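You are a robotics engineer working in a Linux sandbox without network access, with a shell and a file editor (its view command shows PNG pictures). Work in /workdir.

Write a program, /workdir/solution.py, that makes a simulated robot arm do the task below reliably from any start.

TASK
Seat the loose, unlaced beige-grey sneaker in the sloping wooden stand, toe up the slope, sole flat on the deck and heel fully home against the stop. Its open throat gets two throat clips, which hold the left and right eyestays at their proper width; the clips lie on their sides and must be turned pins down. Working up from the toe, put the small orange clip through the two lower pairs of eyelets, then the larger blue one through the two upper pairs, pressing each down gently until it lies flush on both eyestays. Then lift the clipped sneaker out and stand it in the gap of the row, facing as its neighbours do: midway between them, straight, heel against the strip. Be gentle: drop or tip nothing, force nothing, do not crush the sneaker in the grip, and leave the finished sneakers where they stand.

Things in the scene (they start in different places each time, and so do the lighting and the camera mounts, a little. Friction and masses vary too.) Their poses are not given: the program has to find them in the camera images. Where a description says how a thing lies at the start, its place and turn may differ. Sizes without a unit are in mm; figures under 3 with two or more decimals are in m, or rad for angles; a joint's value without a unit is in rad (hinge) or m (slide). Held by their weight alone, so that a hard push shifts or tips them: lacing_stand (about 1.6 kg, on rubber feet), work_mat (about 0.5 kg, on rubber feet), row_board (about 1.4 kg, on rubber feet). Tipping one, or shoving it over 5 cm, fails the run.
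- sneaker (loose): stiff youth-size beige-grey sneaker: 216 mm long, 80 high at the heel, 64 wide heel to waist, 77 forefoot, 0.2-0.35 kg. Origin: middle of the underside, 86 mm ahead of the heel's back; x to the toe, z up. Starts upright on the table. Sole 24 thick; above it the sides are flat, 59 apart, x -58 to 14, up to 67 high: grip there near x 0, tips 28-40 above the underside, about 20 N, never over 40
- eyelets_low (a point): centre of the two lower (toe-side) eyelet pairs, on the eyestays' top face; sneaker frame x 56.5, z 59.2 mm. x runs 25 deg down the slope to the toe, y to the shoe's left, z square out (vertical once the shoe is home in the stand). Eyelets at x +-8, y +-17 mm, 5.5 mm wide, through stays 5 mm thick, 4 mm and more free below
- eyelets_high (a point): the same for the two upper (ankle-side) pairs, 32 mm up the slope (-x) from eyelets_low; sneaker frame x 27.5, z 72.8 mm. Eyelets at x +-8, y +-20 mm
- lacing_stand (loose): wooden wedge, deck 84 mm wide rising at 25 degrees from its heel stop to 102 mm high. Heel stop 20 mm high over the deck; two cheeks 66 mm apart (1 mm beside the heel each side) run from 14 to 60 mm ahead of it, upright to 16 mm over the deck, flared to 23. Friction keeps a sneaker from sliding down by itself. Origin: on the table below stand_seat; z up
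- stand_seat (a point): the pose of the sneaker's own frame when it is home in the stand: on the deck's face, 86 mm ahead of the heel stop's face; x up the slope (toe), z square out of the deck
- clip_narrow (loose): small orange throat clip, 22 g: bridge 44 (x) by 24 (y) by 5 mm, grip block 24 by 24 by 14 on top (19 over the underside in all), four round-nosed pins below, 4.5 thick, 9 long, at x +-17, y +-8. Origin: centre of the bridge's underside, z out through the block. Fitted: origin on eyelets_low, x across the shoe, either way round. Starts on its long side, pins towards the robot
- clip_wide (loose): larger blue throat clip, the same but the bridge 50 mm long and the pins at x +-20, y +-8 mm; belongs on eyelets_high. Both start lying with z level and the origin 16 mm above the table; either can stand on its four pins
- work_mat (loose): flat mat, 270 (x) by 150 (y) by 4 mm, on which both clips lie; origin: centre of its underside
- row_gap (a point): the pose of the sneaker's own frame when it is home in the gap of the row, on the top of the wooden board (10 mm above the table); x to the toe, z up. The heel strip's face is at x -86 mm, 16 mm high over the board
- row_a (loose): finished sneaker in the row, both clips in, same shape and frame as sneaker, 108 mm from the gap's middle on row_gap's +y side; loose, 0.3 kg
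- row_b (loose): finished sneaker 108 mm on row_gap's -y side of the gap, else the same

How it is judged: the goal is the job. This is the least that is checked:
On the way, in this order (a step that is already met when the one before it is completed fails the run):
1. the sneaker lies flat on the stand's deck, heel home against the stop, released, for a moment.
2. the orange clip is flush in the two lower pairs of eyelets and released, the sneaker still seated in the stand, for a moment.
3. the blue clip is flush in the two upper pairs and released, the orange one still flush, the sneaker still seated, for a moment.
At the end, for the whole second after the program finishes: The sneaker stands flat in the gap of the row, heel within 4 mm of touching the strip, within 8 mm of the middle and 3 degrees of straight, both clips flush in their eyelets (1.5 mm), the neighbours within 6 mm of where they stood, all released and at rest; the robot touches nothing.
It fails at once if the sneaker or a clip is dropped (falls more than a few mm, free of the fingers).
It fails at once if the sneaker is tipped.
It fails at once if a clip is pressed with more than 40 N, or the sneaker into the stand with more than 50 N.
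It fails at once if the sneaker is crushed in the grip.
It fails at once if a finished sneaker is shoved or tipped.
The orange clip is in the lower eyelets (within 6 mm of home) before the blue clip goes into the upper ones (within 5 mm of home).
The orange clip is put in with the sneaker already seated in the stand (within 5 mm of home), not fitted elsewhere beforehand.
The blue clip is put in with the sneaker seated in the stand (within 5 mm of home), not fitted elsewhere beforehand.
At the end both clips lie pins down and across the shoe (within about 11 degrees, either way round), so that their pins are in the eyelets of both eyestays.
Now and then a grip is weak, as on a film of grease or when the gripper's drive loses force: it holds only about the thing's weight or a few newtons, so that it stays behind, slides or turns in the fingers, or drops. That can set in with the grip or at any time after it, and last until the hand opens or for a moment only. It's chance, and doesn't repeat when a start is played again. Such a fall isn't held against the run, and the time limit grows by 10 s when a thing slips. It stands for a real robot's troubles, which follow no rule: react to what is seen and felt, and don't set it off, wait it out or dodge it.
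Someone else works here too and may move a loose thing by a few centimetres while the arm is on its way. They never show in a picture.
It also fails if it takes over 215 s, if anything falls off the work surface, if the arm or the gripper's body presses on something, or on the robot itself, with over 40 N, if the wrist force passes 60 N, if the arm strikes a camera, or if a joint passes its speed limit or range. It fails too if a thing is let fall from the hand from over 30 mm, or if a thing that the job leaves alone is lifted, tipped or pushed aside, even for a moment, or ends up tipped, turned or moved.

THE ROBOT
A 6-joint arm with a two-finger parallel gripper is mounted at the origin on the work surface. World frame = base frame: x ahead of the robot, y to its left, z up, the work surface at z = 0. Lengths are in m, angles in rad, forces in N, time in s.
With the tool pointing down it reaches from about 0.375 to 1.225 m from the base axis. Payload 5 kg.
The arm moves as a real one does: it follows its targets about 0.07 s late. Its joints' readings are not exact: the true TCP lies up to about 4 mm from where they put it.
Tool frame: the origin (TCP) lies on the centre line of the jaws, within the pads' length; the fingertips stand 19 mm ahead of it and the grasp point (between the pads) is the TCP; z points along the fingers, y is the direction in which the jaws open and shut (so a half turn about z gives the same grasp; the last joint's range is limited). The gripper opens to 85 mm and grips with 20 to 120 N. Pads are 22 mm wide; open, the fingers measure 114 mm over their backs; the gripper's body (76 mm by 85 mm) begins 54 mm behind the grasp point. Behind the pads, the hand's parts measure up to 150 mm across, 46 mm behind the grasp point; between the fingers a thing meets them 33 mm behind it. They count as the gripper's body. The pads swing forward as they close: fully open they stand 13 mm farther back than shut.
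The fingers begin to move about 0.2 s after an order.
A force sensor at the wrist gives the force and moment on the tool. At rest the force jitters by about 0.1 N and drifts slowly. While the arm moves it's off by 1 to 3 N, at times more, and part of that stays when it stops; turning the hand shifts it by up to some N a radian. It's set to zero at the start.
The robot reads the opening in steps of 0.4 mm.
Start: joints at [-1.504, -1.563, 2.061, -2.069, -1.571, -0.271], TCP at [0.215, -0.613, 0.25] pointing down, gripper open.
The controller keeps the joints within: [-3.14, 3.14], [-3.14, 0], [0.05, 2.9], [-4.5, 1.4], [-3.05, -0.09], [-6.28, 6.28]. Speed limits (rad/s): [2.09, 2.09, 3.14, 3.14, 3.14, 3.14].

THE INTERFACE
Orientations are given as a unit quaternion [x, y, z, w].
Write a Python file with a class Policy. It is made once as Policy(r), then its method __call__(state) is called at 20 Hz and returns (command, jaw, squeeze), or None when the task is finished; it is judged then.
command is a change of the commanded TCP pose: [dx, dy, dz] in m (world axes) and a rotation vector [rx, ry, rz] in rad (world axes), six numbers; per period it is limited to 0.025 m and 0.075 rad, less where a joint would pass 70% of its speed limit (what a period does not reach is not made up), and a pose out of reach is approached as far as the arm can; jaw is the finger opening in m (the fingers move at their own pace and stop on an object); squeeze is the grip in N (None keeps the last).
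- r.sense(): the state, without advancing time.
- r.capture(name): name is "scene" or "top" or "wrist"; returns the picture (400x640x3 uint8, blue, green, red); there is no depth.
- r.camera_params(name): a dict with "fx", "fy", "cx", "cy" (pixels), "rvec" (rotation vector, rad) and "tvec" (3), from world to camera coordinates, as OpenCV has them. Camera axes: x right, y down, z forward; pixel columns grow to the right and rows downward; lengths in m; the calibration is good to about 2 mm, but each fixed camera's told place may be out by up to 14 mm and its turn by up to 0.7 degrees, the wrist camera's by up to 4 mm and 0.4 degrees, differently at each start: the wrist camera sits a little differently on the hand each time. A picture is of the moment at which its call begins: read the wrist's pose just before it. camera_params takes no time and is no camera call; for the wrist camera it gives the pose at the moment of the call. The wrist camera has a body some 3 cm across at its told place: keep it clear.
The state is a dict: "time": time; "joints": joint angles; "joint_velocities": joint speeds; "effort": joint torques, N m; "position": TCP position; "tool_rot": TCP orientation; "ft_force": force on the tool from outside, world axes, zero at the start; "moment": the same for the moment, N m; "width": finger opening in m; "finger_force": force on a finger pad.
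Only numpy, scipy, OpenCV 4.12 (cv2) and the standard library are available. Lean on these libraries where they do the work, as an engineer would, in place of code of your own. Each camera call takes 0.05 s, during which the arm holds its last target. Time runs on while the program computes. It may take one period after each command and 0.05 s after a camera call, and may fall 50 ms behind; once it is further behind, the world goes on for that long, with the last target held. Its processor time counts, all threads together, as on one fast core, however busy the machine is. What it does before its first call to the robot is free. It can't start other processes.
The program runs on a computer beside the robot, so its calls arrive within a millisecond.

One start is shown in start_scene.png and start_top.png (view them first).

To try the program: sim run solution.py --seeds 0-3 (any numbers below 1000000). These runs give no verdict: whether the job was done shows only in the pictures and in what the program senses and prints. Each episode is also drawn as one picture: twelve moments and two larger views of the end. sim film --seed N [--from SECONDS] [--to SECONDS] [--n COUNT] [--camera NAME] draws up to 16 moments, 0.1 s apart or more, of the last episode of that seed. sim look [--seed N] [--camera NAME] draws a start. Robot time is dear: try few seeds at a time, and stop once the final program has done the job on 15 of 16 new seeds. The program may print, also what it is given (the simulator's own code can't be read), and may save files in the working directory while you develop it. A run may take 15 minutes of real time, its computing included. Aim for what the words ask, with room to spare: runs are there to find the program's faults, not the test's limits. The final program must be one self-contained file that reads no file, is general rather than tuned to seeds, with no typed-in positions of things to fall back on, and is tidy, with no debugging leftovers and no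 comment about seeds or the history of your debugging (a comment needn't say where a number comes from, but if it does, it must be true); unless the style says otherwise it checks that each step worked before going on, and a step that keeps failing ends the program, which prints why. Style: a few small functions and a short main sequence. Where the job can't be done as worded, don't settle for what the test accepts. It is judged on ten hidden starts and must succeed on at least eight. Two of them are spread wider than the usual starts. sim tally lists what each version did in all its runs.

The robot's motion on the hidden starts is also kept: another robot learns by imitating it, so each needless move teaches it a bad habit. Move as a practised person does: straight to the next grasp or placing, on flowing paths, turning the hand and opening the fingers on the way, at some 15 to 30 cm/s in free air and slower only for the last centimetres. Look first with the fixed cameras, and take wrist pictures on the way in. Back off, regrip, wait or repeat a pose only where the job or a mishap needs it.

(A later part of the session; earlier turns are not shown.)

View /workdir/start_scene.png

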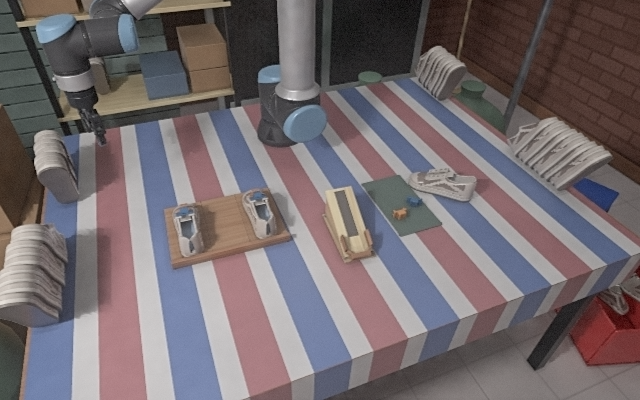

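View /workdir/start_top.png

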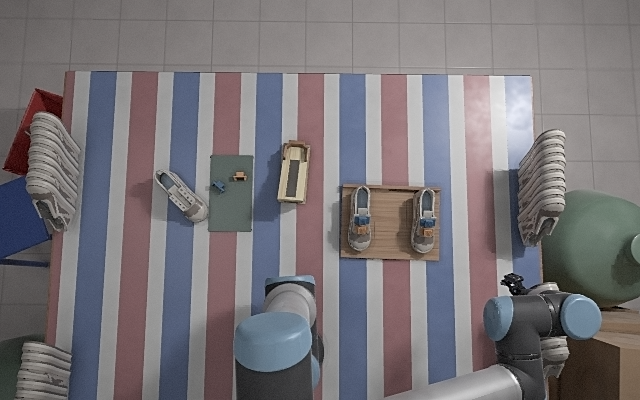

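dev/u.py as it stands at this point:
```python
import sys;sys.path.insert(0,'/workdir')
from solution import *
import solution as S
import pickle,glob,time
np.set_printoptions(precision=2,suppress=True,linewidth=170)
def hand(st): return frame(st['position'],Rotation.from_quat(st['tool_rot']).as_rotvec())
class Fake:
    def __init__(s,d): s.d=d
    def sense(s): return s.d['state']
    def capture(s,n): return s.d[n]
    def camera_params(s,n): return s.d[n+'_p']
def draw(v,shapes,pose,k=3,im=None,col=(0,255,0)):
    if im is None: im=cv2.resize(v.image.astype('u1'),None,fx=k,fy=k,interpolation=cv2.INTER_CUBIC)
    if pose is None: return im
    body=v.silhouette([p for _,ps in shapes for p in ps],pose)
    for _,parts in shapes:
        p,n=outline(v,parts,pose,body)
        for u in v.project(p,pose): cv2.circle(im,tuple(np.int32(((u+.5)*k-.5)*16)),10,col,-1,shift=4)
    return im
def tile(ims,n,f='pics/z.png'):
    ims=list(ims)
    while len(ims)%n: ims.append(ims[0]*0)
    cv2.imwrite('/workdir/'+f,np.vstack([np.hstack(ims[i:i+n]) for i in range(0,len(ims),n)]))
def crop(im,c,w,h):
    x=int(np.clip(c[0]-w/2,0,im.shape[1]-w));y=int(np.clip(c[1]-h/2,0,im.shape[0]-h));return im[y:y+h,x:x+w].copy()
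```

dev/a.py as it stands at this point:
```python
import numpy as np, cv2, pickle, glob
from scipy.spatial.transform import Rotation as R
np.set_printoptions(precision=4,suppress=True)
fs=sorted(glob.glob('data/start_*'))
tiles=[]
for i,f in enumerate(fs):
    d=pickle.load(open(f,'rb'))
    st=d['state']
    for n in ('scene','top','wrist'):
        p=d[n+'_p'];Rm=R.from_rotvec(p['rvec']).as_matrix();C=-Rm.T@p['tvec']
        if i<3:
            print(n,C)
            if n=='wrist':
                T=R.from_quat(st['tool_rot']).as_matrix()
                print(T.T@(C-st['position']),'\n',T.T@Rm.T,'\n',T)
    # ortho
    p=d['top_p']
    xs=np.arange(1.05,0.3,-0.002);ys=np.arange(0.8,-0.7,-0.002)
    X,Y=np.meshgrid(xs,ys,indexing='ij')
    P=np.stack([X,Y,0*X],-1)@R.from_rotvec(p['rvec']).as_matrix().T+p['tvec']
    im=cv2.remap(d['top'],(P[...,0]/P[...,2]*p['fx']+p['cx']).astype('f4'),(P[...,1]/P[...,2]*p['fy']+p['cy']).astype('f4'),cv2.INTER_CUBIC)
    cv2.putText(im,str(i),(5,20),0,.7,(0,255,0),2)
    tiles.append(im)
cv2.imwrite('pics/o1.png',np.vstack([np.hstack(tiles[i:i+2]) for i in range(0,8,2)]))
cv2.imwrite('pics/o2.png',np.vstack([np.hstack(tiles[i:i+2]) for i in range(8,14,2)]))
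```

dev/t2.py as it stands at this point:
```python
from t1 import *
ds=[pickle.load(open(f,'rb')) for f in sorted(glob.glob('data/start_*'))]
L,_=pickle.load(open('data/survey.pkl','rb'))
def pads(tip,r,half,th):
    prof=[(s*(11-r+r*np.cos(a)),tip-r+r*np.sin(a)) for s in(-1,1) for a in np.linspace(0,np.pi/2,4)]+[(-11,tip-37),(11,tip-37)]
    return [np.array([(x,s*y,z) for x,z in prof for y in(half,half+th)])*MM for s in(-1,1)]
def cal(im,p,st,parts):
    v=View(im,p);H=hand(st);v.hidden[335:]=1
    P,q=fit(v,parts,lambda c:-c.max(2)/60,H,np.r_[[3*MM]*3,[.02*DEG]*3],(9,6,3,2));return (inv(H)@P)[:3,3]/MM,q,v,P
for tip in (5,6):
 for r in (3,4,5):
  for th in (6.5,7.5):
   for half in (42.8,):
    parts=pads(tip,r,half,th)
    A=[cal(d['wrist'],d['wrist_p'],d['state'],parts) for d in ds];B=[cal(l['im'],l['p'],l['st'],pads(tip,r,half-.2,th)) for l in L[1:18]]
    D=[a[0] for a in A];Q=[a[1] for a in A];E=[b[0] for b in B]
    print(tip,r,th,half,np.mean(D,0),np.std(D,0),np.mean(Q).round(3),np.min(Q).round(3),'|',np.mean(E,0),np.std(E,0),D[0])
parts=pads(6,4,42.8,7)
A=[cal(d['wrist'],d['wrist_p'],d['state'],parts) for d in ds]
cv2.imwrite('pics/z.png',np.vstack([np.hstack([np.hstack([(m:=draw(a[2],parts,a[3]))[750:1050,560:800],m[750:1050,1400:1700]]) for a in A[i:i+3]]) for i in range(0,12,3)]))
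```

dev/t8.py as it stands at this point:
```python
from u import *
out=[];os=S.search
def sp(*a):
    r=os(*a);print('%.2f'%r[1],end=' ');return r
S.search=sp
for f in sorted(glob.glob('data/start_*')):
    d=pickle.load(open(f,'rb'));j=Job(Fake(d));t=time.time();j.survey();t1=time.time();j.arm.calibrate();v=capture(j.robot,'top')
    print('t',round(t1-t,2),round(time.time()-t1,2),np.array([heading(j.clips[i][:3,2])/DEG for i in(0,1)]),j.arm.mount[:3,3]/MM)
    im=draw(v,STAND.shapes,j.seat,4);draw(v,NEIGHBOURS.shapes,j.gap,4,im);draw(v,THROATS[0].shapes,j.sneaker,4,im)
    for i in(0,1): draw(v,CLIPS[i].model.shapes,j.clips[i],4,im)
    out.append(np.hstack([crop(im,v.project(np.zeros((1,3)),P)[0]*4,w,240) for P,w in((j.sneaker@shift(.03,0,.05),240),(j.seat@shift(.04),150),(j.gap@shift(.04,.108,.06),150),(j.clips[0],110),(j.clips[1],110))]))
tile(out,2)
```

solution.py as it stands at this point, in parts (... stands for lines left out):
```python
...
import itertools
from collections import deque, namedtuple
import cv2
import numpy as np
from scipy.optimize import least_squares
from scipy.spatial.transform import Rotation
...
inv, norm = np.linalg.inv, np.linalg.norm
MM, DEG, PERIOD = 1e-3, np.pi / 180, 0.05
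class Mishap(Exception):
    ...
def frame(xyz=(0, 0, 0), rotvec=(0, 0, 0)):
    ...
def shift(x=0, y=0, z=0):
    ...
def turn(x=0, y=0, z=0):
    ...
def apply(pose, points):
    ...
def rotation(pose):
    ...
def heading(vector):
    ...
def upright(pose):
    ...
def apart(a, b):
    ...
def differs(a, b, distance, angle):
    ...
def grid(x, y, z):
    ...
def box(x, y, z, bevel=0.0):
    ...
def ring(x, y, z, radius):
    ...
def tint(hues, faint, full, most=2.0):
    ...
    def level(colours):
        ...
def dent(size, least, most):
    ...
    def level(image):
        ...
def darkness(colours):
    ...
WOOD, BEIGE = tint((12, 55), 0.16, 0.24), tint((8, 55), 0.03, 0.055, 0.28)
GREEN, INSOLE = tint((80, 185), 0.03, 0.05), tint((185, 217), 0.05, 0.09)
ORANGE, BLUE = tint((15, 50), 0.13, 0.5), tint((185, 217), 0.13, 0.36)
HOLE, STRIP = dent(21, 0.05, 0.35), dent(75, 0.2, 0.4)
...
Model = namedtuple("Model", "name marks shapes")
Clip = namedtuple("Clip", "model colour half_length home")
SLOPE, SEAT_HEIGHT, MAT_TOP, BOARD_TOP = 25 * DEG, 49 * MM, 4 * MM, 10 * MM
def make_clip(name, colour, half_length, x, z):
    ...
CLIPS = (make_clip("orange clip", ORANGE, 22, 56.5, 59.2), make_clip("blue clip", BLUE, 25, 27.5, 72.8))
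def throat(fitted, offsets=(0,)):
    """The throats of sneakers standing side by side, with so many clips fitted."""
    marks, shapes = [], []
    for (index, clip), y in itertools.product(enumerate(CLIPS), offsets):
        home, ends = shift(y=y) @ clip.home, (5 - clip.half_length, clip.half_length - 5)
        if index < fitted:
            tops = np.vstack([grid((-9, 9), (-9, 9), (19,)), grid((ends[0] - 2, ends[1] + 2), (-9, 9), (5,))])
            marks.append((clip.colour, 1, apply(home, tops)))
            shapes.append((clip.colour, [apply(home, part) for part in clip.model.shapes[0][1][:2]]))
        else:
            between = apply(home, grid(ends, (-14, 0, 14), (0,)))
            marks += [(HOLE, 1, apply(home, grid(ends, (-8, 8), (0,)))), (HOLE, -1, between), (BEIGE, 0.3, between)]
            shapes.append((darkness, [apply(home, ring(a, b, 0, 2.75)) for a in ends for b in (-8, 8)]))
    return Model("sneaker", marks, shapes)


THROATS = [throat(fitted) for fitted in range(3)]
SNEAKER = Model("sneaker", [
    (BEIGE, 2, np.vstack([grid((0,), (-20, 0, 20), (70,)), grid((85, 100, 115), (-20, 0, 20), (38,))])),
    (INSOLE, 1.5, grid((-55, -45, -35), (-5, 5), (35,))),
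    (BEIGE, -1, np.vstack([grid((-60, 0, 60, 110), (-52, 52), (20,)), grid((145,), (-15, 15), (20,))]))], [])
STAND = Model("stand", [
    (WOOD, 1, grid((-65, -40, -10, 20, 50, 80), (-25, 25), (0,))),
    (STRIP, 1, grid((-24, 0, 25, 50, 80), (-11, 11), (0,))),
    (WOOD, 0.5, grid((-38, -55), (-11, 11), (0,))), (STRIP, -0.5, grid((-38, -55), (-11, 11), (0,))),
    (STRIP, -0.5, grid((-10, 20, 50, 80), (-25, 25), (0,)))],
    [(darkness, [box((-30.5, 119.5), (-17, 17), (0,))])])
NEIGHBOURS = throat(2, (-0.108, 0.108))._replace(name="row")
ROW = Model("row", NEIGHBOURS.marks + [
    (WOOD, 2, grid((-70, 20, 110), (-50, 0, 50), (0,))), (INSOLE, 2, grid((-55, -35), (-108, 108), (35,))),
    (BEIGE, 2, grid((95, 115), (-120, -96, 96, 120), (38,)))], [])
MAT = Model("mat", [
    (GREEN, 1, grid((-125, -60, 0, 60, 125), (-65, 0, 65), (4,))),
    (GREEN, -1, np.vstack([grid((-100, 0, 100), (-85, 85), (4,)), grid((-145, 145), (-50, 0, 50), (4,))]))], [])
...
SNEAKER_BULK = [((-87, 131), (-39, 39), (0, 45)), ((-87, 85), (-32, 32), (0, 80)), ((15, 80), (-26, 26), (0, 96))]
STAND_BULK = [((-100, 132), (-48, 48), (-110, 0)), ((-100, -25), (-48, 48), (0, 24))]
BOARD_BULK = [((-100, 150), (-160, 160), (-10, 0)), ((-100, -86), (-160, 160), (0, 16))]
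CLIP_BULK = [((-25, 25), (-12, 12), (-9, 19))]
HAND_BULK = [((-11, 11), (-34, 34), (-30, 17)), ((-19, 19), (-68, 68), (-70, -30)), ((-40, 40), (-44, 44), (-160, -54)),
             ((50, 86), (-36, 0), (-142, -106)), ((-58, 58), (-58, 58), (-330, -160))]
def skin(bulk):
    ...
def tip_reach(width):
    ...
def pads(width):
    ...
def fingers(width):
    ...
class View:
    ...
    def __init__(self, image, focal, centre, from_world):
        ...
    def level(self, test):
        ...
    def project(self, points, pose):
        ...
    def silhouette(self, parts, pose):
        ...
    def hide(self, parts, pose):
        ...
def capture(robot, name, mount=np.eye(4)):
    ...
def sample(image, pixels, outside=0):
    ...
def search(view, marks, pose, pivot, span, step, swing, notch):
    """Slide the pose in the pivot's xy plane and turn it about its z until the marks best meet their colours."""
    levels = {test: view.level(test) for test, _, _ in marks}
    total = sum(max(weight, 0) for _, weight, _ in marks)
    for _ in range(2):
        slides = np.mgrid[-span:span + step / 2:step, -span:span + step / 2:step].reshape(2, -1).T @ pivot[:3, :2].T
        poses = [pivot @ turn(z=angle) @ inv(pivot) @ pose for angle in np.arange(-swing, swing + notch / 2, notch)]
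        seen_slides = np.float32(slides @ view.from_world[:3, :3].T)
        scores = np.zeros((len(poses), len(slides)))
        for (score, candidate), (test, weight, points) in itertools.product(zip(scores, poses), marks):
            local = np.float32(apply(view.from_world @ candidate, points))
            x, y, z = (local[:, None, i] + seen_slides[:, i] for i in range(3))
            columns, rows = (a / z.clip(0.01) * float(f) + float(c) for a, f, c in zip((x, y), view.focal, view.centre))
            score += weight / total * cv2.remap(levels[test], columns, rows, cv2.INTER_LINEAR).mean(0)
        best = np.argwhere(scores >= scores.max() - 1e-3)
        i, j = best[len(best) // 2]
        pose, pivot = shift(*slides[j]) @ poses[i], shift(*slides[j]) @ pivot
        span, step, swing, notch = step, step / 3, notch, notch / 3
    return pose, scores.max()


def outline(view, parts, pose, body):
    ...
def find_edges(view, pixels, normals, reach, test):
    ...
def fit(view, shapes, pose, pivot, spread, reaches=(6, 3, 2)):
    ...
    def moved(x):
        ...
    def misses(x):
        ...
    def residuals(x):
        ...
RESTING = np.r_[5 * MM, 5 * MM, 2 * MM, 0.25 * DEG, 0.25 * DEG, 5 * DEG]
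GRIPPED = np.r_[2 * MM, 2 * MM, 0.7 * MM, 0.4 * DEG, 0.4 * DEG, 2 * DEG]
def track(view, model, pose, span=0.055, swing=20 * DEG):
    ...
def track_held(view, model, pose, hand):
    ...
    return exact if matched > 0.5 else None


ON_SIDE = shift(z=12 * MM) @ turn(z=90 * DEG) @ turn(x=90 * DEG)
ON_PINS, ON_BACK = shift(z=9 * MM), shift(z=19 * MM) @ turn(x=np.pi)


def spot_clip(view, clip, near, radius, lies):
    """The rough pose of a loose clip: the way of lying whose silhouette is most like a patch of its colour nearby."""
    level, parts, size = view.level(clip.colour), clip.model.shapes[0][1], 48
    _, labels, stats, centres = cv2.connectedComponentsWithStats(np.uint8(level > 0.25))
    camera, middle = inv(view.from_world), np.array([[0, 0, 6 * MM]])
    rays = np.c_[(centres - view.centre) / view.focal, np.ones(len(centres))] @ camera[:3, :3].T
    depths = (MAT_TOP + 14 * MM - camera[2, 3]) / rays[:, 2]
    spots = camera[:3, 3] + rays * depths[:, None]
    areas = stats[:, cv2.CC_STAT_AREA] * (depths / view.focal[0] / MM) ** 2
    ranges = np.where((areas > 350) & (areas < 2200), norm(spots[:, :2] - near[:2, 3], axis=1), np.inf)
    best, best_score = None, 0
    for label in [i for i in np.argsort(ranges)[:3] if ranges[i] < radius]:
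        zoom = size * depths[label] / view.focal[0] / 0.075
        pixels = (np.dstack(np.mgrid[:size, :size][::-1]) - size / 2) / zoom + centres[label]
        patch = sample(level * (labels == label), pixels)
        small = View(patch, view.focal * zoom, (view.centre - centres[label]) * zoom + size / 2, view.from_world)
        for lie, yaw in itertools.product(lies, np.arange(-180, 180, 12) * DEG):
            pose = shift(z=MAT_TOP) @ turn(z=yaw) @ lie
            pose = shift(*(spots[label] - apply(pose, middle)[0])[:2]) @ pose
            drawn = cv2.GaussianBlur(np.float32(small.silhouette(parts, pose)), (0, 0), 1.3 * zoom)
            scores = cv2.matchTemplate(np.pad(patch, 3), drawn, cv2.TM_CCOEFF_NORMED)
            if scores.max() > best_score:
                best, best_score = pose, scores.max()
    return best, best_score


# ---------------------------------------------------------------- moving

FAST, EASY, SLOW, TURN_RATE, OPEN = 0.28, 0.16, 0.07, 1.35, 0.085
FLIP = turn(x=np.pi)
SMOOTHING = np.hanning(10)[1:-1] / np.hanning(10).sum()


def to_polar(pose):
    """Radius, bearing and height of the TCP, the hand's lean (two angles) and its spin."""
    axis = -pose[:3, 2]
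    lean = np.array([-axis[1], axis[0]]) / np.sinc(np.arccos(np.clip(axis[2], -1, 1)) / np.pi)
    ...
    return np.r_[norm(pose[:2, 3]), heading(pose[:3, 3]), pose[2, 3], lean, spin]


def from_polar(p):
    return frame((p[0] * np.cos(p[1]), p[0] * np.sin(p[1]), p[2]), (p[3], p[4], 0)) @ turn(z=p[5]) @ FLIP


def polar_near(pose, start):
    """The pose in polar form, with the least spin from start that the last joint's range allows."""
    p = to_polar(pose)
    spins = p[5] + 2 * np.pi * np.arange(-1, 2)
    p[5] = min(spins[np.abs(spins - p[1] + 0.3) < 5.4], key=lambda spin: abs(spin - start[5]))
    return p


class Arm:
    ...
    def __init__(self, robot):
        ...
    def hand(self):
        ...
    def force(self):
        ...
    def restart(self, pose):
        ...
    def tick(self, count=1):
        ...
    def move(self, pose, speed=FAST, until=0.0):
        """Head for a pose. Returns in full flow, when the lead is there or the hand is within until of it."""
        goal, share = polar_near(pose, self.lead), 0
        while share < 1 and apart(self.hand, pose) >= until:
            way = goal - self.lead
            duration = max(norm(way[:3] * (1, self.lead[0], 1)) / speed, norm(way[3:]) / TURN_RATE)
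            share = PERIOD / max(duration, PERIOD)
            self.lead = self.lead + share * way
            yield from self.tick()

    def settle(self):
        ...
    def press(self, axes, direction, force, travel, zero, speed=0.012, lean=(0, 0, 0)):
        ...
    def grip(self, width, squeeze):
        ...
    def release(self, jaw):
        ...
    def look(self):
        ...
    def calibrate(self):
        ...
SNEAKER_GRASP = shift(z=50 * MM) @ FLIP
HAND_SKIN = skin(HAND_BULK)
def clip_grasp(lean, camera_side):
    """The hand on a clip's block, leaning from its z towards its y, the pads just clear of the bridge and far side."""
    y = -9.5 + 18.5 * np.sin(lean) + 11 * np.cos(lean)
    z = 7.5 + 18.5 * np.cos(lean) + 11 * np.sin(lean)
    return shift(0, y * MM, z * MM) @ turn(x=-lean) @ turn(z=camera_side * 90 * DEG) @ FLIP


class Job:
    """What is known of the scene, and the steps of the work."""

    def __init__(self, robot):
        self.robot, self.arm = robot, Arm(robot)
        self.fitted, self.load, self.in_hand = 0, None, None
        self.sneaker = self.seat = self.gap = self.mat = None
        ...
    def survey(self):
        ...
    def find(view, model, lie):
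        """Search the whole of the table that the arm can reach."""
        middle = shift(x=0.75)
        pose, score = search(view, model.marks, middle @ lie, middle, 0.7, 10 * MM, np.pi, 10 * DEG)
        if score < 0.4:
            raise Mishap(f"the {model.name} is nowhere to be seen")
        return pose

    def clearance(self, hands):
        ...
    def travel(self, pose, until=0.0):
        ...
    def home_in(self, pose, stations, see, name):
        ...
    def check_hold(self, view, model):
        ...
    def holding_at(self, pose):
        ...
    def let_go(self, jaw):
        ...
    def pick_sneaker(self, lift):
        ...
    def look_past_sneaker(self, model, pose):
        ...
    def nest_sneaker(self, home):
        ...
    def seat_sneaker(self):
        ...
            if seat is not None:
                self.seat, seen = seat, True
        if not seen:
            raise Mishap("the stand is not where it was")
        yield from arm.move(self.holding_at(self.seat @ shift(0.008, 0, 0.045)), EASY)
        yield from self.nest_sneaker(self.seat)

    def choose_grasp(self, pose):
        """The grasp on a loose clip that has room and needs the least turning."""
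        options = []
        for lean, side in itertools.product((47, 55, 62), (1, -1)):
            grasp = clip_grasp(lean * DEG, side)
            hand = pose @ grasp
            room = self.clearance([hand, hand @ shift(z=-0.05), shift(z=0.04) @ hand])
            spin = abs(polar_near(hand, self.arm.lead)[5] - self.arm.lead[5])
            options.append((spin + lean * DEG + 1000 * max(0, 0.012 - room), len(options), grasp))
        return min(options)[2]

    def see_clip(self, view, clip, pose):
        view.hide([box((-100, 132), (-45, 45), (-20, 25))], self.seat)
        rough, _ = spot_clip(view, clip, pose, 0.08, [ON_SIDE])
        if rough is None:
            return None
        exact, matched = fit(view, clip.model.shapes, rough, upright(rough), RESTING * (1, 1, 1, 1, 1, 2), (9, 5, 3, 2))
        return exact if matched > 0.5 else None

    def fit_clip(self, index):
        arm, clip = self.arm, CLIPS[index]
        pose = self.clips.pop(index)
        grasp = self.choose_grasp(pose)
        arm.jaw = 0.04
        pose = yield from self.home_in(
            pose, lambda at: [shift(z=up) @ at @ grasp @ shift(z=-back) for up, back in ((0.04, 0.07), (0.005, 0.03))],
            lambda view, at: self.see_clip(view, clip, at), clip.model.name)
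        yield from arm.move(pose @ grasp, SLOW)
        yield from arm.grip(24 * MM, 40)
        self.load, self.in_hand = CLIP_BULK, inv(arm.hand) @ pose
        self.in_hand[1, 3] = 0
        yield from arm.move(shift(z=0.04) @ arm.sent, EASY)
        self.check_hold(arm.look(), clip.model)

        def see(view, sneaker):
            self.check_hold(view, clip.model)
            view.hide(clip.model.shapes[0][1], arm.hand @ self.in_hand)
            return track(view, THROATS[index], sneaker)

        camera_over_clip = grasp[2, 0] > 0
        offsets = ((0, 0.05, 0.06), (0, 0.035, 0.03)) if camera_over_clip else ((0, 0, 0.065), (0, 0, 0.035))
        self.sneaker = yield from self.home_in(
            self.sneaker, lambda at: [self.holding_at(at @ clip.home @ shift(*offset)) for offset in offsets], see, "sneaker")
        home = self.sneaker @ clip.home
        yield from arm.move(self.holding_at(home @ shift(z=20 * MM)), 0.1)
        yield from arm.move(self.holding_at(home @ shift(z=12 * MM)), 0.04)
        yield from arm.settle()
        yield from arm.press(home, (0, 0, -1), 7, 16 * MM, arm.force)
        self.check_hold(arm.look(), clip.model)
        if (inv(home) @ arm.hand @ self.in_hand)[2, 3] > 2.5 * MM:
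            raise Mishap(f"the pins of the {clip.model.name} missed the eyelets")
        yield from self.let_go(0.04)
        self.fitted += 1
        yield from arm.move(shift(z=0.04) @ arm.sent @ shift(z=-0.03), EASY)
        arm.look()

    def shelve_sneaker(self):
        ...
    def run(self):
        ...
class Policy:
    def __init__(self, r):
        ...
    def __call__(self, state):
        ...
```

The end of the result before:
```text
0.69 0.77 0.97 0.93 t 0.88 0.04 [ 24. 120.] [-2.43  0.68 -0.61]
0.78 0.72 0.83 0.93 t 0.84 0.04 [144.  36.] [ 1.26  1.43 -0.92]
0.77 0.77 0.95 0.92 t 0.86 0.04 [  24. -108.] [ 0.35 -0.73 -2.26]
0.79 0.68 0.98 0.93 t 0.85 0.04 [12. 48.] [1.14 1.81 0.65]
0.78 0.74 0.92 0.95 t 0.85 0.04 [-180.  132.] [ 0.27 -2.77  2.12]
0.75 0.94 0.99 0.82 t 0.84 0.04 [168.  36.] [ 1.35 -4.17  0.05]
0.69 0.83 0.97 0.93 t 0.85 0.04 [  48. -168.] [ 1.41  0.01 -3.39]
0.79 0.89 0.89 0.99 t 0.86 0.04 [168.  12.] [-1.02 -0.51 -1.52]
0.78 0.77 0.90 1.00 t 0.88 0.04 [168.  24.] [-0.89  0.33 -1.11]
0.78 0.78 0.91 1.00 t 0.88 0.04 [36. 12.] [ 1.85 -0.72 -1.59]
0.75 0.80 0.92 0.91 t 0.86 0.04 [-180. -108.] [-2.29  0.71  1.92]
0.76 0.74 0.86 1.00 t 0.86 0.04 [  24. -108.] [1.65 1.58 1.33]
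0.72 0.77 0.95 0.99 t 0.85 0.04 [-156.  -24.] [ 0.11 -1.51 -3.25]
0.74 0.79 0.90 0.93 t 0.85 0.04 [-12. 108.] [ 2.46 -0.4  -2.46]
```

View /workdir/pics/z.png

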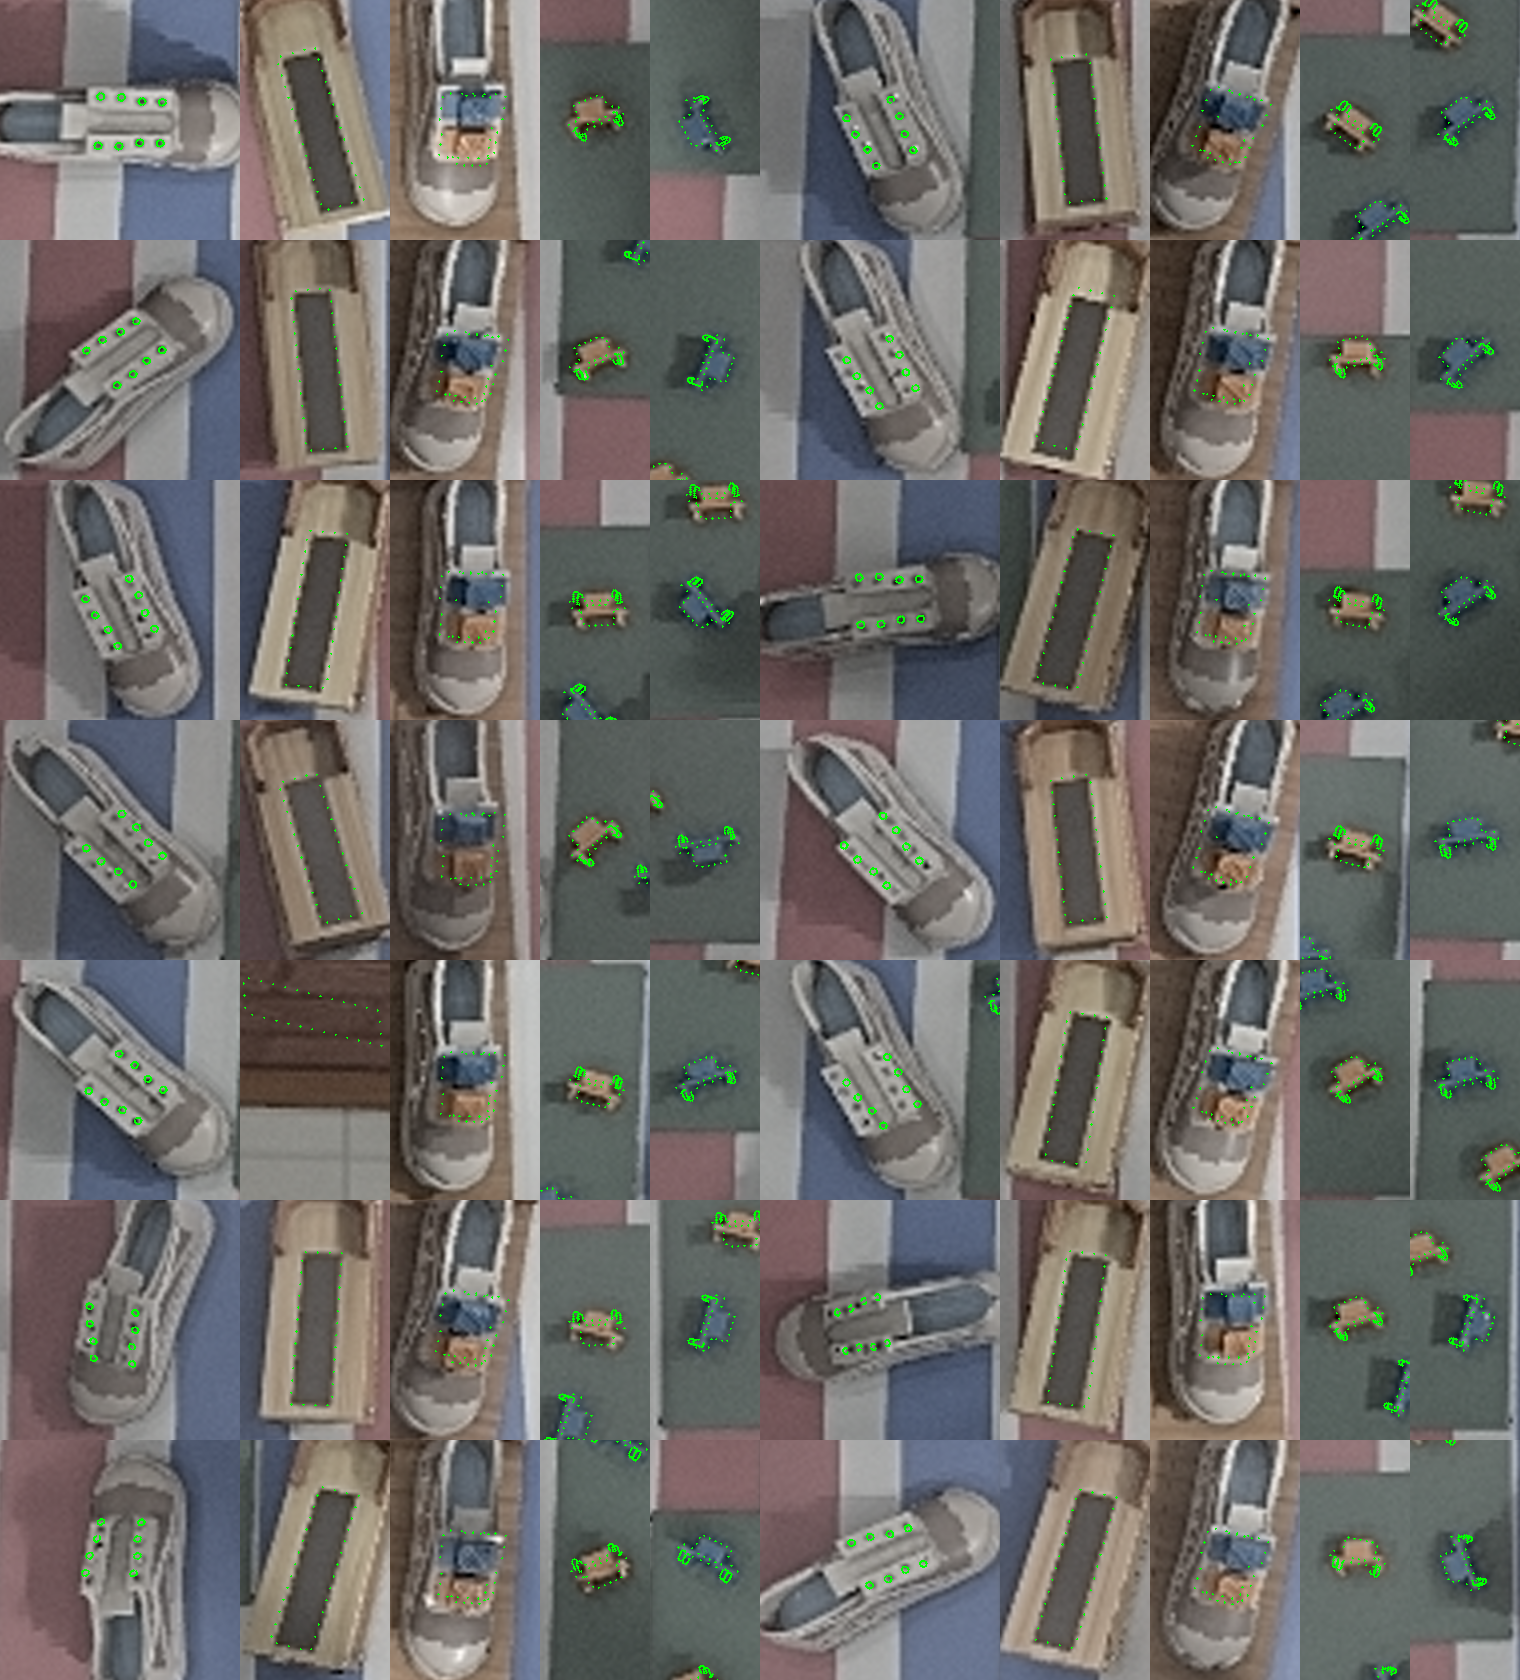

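```bash
cd /workdir; python3 - <<'E'
s=open('/workdir/solution.py').read()
s=s.replace('''        slides = np.mgrid[-span:span + step / 2:step, -span:span + step / 2:step].reshape(2, -1).T @ pivot[:3, :2].T
''','''        x_span, y_span = np.broadcast_to(span, 2)
        slides = np.mgrid[-x_span:x_span + step / 2:step, -y_span:y_span + step / 2:step].reshape(2, -1).T @ pivot[:3, :2].T
''')
s=s.replace('''        middle = shift(x=0.75)
        pose, score = search(view, model.marks, middle @ lie, middle, 0.7, 10 * MM''','''        middle = shift(x=0.58)
        pose, score = search(view, model.marks, middle @ lie, middle, (0.33, 0.68), 10 * MM''')
s=s.replace('''    (STRIP, -0.5, grid((-10, 20, 50, 80), (-25, 25), (0,)))],''','''    (STRIP, -0.5, grid((-10, 20, 50, 80), (-25, 25), (0,))), (WOOD, -0.5, grid((-70, -20, 30), (-70, 70), (0,)))],''')
s=s.replace('''        patch = sample(level * (labels == label), pixels)
''','''        patch = sample(level * (labels == label) * view.image.max(2) ** SHADE, pixels)
''').replace("1.3 * zoom)","BLUR * zoom)").replace("def spot_clip","SHADE, BLUR = 2, 0.8\ndef spot_clip")
s=s.replace('''def polar_near(''','''def joints(hand):
    """The arm's joint angles for a hand pose (the last one only up to a constant)."""
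    upper, fore, side, drop, shoulder_height, wrist_to_tcp = 0.613, 0.572, 0.174, 0.12, 0.181, 0.27
    axis = hand[:3, 2]
    wrist = hand[:3, 3] - wrist_to_tcp * axis
    base = heading(wrist) - np.arcsin(min(1, side / norm(wrist[:2])))
    ahead, left, _ = turn(z=base)[:3, :3].T
    pitch = np.arctan2(axis @ ahead, -axis[2])
    link = np.cos(pitch) * ahead + (0, 0, np.sin(pitch))
    end = wrist - drop * link
    end = (end @ ahead, end[2] - shoulder_height)
    elbow = np.arccos(np.clip((norm(end) ** 2 - upper ** 2 - fore ** 2) / (2 * upper * fore), -1, 1))
    shoulder = -heading(end) - np.arctan2(fore * np.sin(elbow), upper + fore * np.cos(elbow))
    return np.array([base, shoulder, elbow, -np.pi / 2 - shoulder - elbow - pitch,
                     np.arcsin(axis @ left) - np.pi / 2, heading(link @ hand[:3, :2])])


def polar_near(''')
s=s.replace('''            share = PERIOD / max(duration, PERIOD)
''','''            share = PERIOD / max(duration, PERIOD)
            swing = joints(from_polar(self.lead + share * way)) - joints(from_polar(self.lead))
            share /= max(1, np.max(np.abs(np.sin(swing)) / (JOINT_RATES * PERIOD)))
''')
s=s.replace('''FLIP = turn(x=np.pi)
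''','''JOINT_RATES = 0.62 * np.array([2.09, 2.09, 3.14, 3.14, 3.14, 3.14])
FLIP = turn(x=np.pi)
''')
open('/workdir/solution.py','w').write(s)
E
cat > dev/t9.py <<'E'
from u import *
L,_=pickle.load(open('data/survey.pkl','rb'))
for l in L[::4]: print(joints(hand(l['st'])),l['st']['joints'])
js=[]
for f in sorted(glob.glob('data/start_*')):
    d=pickle.load(open(f,'rb'));j=Job(Fake(d));j.survey();js.append(j)
print([j.seat[:2,3] for j in js])
for S.SHADE in (0,1,2,3):
  for S.BLUR in (.6,1.):
    r=[]
    for j in js:
        v=capture(j.robot,'top');r.append([heading(spot_clip(v,CLIPS[i],j.clips[i],.03,[ON_SIDE])[0][:3,2])/DEG for i in(0,1)])
    print(S.SHADE,S.BLUR);print(np.array(r).T)
E
python3 dev/t9.py
```

```text
[-1.5  -1.56  2.06 -2.07 -1.57  0.27] [-1.5  -1.56  2.06 -2.07 -1.57 -0.27]
[-0.67 -1.57  2.19 -2.2  -1.57 -2.58] [-0.67 -1.56  2.19 -2.2  -1.57  2.58]
[-0.22 -1.49  2.19 -2.28 -1.57 -2.84] [-0.22 -1.48  2.19 -2.28 -1.57  2.84]
[ 0.37 -1.54  2.1  -2.13 -1.57 -2.99] [ 0.37 -1.53  2.09 -2.13 -1.57  2.99]
[ 0.69 -1.2   2.01 -2.21 -2.34 -1.81] [ 0.7  -1.19  2.01 -2.21 -2.34  1.81]
[ 0.5  -1.37  1.94 -2.15 -1.57 -2.07] [ 0.5  -1.37  1.94 -2.15 -1.57  2.07]
[array([ 0.49, -0.09]), array([ 0.65, -0.04]), array([ 0.44, -0.09]), array([ 0.48, -0.06]), array([0.54, 0.05]), array([0.5, 0.1]), array([ 0.65, -0.08]), array([0.64, 0.04]), array([0.45, 0.04]), array([ 0.61, -0.05]), array([0.55, 0.03]), array([ 0.53, -0.06]), array([0.47, 0.1 ]), array([0.53, 0.08])]
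0 0.6
[[  36.  144. -156.   12. -180.  168.   48.  168.  168. -156.  168.   36. -156.   24.]
 [ 108.   48. -108.   48.  132.   36. -168.   24.   24.   12. -108. -120.  -24.   96.]]
0 1.0
[[  24.  144. -156.   12. -180.  168.   48.  168.  168. -156. -180.   36. -156.   24.]
 [ 120.   36. -108.   48.  132.   36. -168.   12.   24.   12. -108. -108.  -24.   96.]]
1 0.6
[[  24.  -48.   36.   12.   24.   12.   60.  -24.  -36.   36.   -0.   36.   36.   24.]
 [ 120.   36. -108.   48.  132.   36. -168.   12.   24.   12. -108. -108.  -24.  108.]]
1 1.0
[[  24.  -48.   36.   12.   12.   -0.   48.  -24.  -24.   36.  -12.   24.   36.  -12.]
 [ 120.   36. -108.   48.  132.   36. -168.   12.   24.   12. -108. -108.  -24.  108.]]
2 0.6
[[  -0.  -48.   36.   -0.   12.   -0.   48.  -24.  -36.   36.  -24.   12.   36.  -12.]
 [ 120.   36. -108.   48.  132.   36. -168.   12.   24.   12. -108. -108.  -24.  108.]]
2 1.0
[[  -0.  -48.   24.   -0.   12.   -0.   48.  -24.  -24.   36.  -24.   12.   36.   -0.]
 [ 120.   36. -108.   48.  132.   36. -168.   12.   24.   12. -108. -108.  -24.  108.]]
3 0.6
[[  -0.  -48.   24.   -0.   12.   -0.   48.  -24.  -24.   36.  -24.   12.   36.   -0.]
 [ 120.   36. -108.   48.  132.   36. -168.   12.   24.   12. -108. -108.  -24.  108.]]
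3 1.0
[[  -0.  -48.   24.   -0.   12.   -0.   48.  -24.  -24.   36.  -24.   12.   36.   -0.]
 [ 120.   36. -108.   48.  132.   36. -168.   12.   24.   12. -108. -108.  -24.  108.]]
```

```bash
cd /workdir; python3 - <<'E'
s=open('/workdir/solution.py').read()
s=s.replace("SHADE, BLUR = 2, 0.8\n","").replace("** SHADE","** 2").replace("BLUR * zoom","zoom")
a=s.index("    def choose_grasp");b=s.index("    def see_clip")
s=s[:a]+'''    def effort(self, hand, start):
        """How much turning it takes to bring the hand to a clip from a polar pose; huge if there is no room."""
        way_in = [hand, hand @ shift(z=-0.04), shift(z=0.04) @ hand @ shift(z=-0.07)]
        cramped = max(0, 0.015 - self.clearance(way_in)) + 0.1 * max(0, max(joints(h)[2] for h in way_in) - 2.7)
        return norm((polar_near(hand, start) - start)[3:]) + (NO_ROOM + 1000 * cramped if cramped else 0)

    def best_grasp(self, pose, grasps, start):
        efforts = [self.effort(pose @ grasp, start) + 0.5 * (i // 2) for i, grasp in enumerate(grasps)]
        return min(efforts), grasps[np.argmin(efforts)]

'''+s[b:]
a=s.index("    def fit_clip");b=s.index("        def see(view, sneaker)")
s=s[:a]+'''    def pick_clip(self, clip, pose, grasp):
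        arm = self.arm
        arm.jaw = 0.04
        pose = yield from self.home_in(
            pose, lambda at: [shift(z=up) @ at @ grasp @ shift(z=-back) for up, back in ((0.04, 0.07), (0.005, 0.03))],
            lambda view, at: self.see_clip(view, clip, at), clip.model.name)
        yield from arm.move(pose @ grasp, SLOW)
        yield from arm.grip(24 * MM, 40)
        self.load, self.in_hand = CLIP_BULK, inv(arm.hand) @ pose
        self.in_hand[1, 3] = 0
        return pose

    def turn_clip(self, clip, pose):
        """Lay a clip that no leaning hand can get at in a handier way, and return its new pose."""
        arm = self.arm
        _, grasp = self.best_grasp(pose, TURNING_GRASPS, arm.lead)
        pose = yield from self.pick_clip(clip, pose, grasp)
        places = [upright(pose) @ turn(z=yaw) @ shift(z=MAT_TOP - pose[2, 3]) @ ON_SIDE for yaw in np.arange(-90, 91, 30) * DEG]
        place = min(places, key=lambda at: self.effort(at @ grasp, arm.lead)
                    + self.best_grasp(at, FITTING_GRASPS[:2], polar_near(at @ grasp, arm.lead))[0])
        yield from arm.move(shift(z=0.015) @ arm.sent, SLOW)
        yield from arm.move(self.holding_at(shift(z=0.012) @ place))
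        yield from arm.move(self.holding_at(shift(z=0.004) @ place), 0.04)
        yield from arm.settle()
        yield from arm.press(np.eye(4), (0, 0, -1), 3, 10 * MM, arm.force)
        pose = yield from self.let_go(0.04)
        yield from arm.move(shift(z=0.03) @ arm.sent, EASY)
        return pose

    def fit_clip(self, index):
        arm, clip = self.arm, CLIPS[index]
        pose = self.clips.pop(index)
        effort, grasp = self.best_grasp(pose, FITTING_GRASPS, arm.lead)
        if effort >= NO_ROOM:
            pose = yield from self.turn_clip(clip, pose)
            _, grasp = self.best_grasp(pose, FITTING_GRASPS, arm.lead)
        yield from self.pick_clip(clip, pose, grasp)
        yield from arm.move(shift(z=0.04) @ arm.sent, EASY)
        self.check_hold(arm.look(), clip.model)

'''+s[b:]
s=s.replace('''class Job:''','''FITTING_GRASPS = [clip_grasp(lean * DEG, side) for lean in (47, 55, 62) for side in (1, -1)]
TURNING_GRASPS = [clip_grasp(90 * DEG, side) for side in (1, -1)]
NO_ROOM = 100


class Job:''')
open('/workdir/solution.py','w').write(s)
E
cat > dev/tail.py <<'E'

# ---- development recorder
import pickle as _pk, time as _tm, sys as _sys, traceback as _tb
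np.set_printoptions(precision=1,suppress=True,linewidth=170)
_G=dict(views=[],fits=[],trace=[],job=None)
def _t(): return _G['job'].arm.state['time']
def _d(a,b):
    e=inv(a)@b; return '%s %s'%(e[:3,3]/MM,rotation(e)/DEG)
_cap=capture
def capture(robot,name,mount=np.eye(4)):
    v=_cap(robot,name,mount); v.idx=len(_G['views']); _G['views'].append(dict(v=v,t=_t(),name=name,hand=_G['job'].arm.hand)); return v
_fit=fit
def fit(view,shapes,pose,pivot,spread,*a):
    r=_fit(view,shapes,pose,pivot,spread,*a)
    _G['fits'].append(dict(view=view.idx,parts=[p for _,p in shapes],tests=[[k for k in ('ORANGE','BLUE','darkness') if globals()[k] is t][0] for t,_ in shapes],start=pose,pivot=pivot,spread=spread,pose=r[0],q=r[1],hidden=np.packbits(view.hidden))); return r
_search=search
def search(*a):
    r=_search(*a); _G['score']=r[1]; return r
def _q(): return 'v%d s%.2f q%.2f'%(len(_G['views'])-1,_G.get('score',0),_G['fits'][-1]['q'] if _G['fits'] else 0)
_track=track
def track(view,model,pose,*a):
    t=_tm.process_time(); r=_track(view,model,pose,*a); print('%.2f  track %s'%(_t(),model.name),_q(),None if r is None else _d(pose,r)+' z%.1f'%(r[2,3]/MM),'%dms'%(1e3*(_tm.process_time()-t))); return r
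_th=track_held
def track_held(view,model,pose,hand):
    t=_tm.process_time(); r=_th(view,model,pose,hand); print('%.2f  held %s'%(_t(),model.name),_q(),None if r is None else _d(pose,r),'%dms'%(1e3*(_tm.process_time()-t))); return r
_sc=Job.see_clip
def _see(s,view,clip,pose,*a):
    t=_tm.process_time(); r=_sc(s,view,clip,pose,*a); print('%.2f  see %s'%(_t(),clip.model.name),_q(),None if r is None else _d(pose,r)+' z%.1f'%(r[2,3]/MM),'%dms'%(1e3*(_tm.process_time()-t))); return r
Job.see_clip=_see
_press=Arm.press
def _p(s,axes,direction,force,travel,zero,*a,**k):
    h=s.hand; r=yield from _press(s,axes,direction,force,travel,zero,*a,**k)
    print('%.2f  press'%_t(),direction,r,'moved',axes[:3,:3].T@(s.hand[:3,3]-h[:3,3])/MM,'F',axes[:3,:3].T@(s.force-zero),'lag',axes[:3,:3].T@(s.sent[:3,3]-s.hand[:3,3])/MM); return r
Arm.press=_p
_grip=Arm.grip
def _g(s,*a):
    yield from _grip(s,*a); print('%.2f  grip w%.1f f%.1f'%(_t(),s.state['width']/MM,s.state['finger_force']),'off',_d(s.sent,s.hand),'F',s.force,'q',s.state['joints'])
Arm.grip=_g
_P=Policy
class Policy(_P):
    def __call__(s,st):
        _G['job']=s.job; a=s.job.arm
        try: c=_P.__call__(s,st)
        except Exception: print(_tb.format_exc()); c=None
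        _G['trace'].append(dict(st=st,sent=a.sent,jaw=a.jaw,cmd=None if c is None else c[0]))
        if c is None or (len(_G['trace'])>1 and abs(st['ft_force']).max()>40 and not _G.get('saved')):
            _G['saved']=1
            V=[dict(t=d['t'],name=d['name'],hand=d['hand'],im=d['v'].image.astype('u1'),focal=d['v'].focal,centre=d['v'].centre,fw=d['v'].from_world) for d in _G['views']]
            f='/workdir/data/run_%d.pkl'%(_tm.time_ns()%10**12); _pk.dump((V,_G['fits'],_G['trace']),open(f,'wb')); print('saved',f)
        return c
E
cat > dev/go.sh <<'E'
cd /workdir; cat solution.py dev/tail.py $2 > dev/dbg.py; sim run dev/dbg.py --seeds $1 > dev/last.log 2>&1
python3 - <<'P'
import re,os
for blk in re.split(r'(?m)^(?=seed \d+: )',open('/workdir/dev/last.log').read()):
    m=re.match(r'seed (\d+)',blk);f=re.findall(r'saved (\S+)',blk)
    if m:
        open('/workdir/data/log_%s.txt'%m[1],'w').write(blk)
        if f: os.replace(f[-1],'/workdir/data/seed_%s.pkl'%m[1])
P
E
cat > dev/show.py <<'E'
from u import *
def load(seed):
    V,F,T=pickle.load(open('/workdir/data/seed_%s.pkl'%seed,'rb'));return V,F,T
def view(d): return View(d['im'],d['focal'],d['centre'],d['fw'])
def render(V,F,i,k):
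    v=view(V[i]);im=draw(v,[],None,k)
    for f in F:
        if f['view']==i:
            v.hidden=np.unpackbits(f['hidden']).reshape(400,640);draw(v,[(0,p) for p in f['parts']],f['pose'],k,im,(0,255,0) if f['q']>.5 else (0,0,255))
    cv2.putText(im,'%d t%.1f'%(i,V[i]['t']),(5,20),0,.7,(0,255,255),2);return im
if __name__=='__main__':
    V,F,T=load(sys.argv[1]);ids=[int(a) for a in sys.argv[2:]]
    if ids: tile([render(V,F,i,1.5 if len(ids)>2 else 3) for i in ids],2 if len(ids)>2 else 1)
    else: tile([cv2.resize(render(V,F,i,1),None,fx=.62,fy=.62,interpolation=cv2.INTER_AREA) for i in range(2,len(V))],5)
E
time bash dev/go.sh 1; cat dev/last.log; python3 dev/show.py 1
```

View /workdir/pics/z.png

```text
seed 1: ran (22.13 s, 0.38 s of it while the program computed)
  peaks (forces smoothed over 0.04 s; joint_speed as a share of its limit): {'wrist_N': 17.36, 'joint_speed': 0.48}
  printed:
    5.38  track sneaker v2 s1.00 q0.95 [14.4  6.5 -0.2] [0.  0.  0.9] z-0.2 43ms
    5.83  track sneaker v3 s1.00 q0.89 [ 0.4 -0.1  0.4] [-0.  0. -0.] z0.1 31ms
    7.08  grip w58.8 f28.8 off [-0.1 -0.1 -0.1] [ 0. -0.  0.] F [-0.2 -0.1  2.2] q [ 0.6 -1.4  2.3 -2.5 -1.6  2.1]
    7.58  held sneaker v4 s1.00 q0.90 [-0.   0.1  0.6] [0.  0.2 0.1] 13ms
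    9.58  held sneaker v5 s1.00 q0.91 [ 0.2 -0.1 -0.5] [-0.1 -0.3  0.1] 12ms
    9.58  track stand v5 s0.92 q1.00 [-1.  21.3  1.5] [-1.8  0.1 -3.7] z49.9 27ms
    10.03  held sneaker v6 s0.92 q0.91 [ 0.1 -0.1 -0.1] [-0.1 -0.1  0. ] 7ms
    10.03  track stand v6 s0.80 q0.96 [-0.1 -0.1 -0.4] [0.  0.1 0.3] z49.6 31ms
    10.53  held sneaker v7 s0.80 q0.90 [ 0.  -0.1 -0. ] [-0.1 -0.   0. ] 11ms
    11.93  press (-1, 0, 0) True moved [-4.2 -0.  -0.1] F [ 6.2 -0.1  1.5] lag [-0.8  0.2  0.3]
    12.33  press (0, 0, -1) True moved [-0.1  0.1 -3.3] F [10.3 -1.9  9.8] lag [-0.1  0.1 -0.6]
    13.23  track sneaker v8 s1.00 q0.94 [ 0.2 -0.1 -0.8] [0.  0.1 0.1] z49.6 33ms
    14.63  see orange clip v9 s1.00 q0.87 [-15.1  -0.8   8.1] [ 0.  13.5  0. ] z15.2 46ms
    15.13  see orange clip v10 s1.00 q0.82 [-0.2 -0.5 -0.5] [ 0.  0. -0.] z14.6 43ms
    16.33  grip w22.5 f40.4 off [-0.  -0.  -0.2] [ 0. -0.  0.] F [-0.4  1.1  2.8] q [ 0.1 -1.   1.8 -1.6 -1.6  3.1]
    16.63  held orange clip v11 s1.00 q0.84 [-0.   0.5  0.2] [0.3 0.1 0. ] 7ms
    19.08  held orange clip v12 s1.00 q0.65 [ 0.2  0.  -0. ] [ 1.4 -0.1 -0. ] 11ms
    19.08  track sneaker v12 s0.90 q0.92 [ 0.4  0.2 -0.9] [-0.1  0.1 -0.3] z49.0 35ms
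    19.33  held orange clip v13 s0.43 q0.51 [-0.3 -9.5 -7.7] [17.6 -0.  -0.1] 23ms
    19.33  track sneaker v13 s0.91 q0.95 [-0.5 -0.   0.6] [0.  0.1 0. ] z49.4 27ms
    20.78  press (0, 0, -1) True moved [ 0.   0.  -5.4] F [0.1 0.4 8.3] lag [-0.  -0.  -0.7]
    20.78  held orange clip v14 s0.91 q0.66 [-0.   2.3 -0.8] [ 4.9  0.1 -0. ] 11ms
    Stopped: the pins of the orange clip missed the eyelets
    saved /workdir/data/run_745331309549.pkl
seed 1 drawn, picture: /workdir/pics/film_17_1.png
1 run

real	0m30.039s
user	0m0.049s
sys	0m0.026s
```

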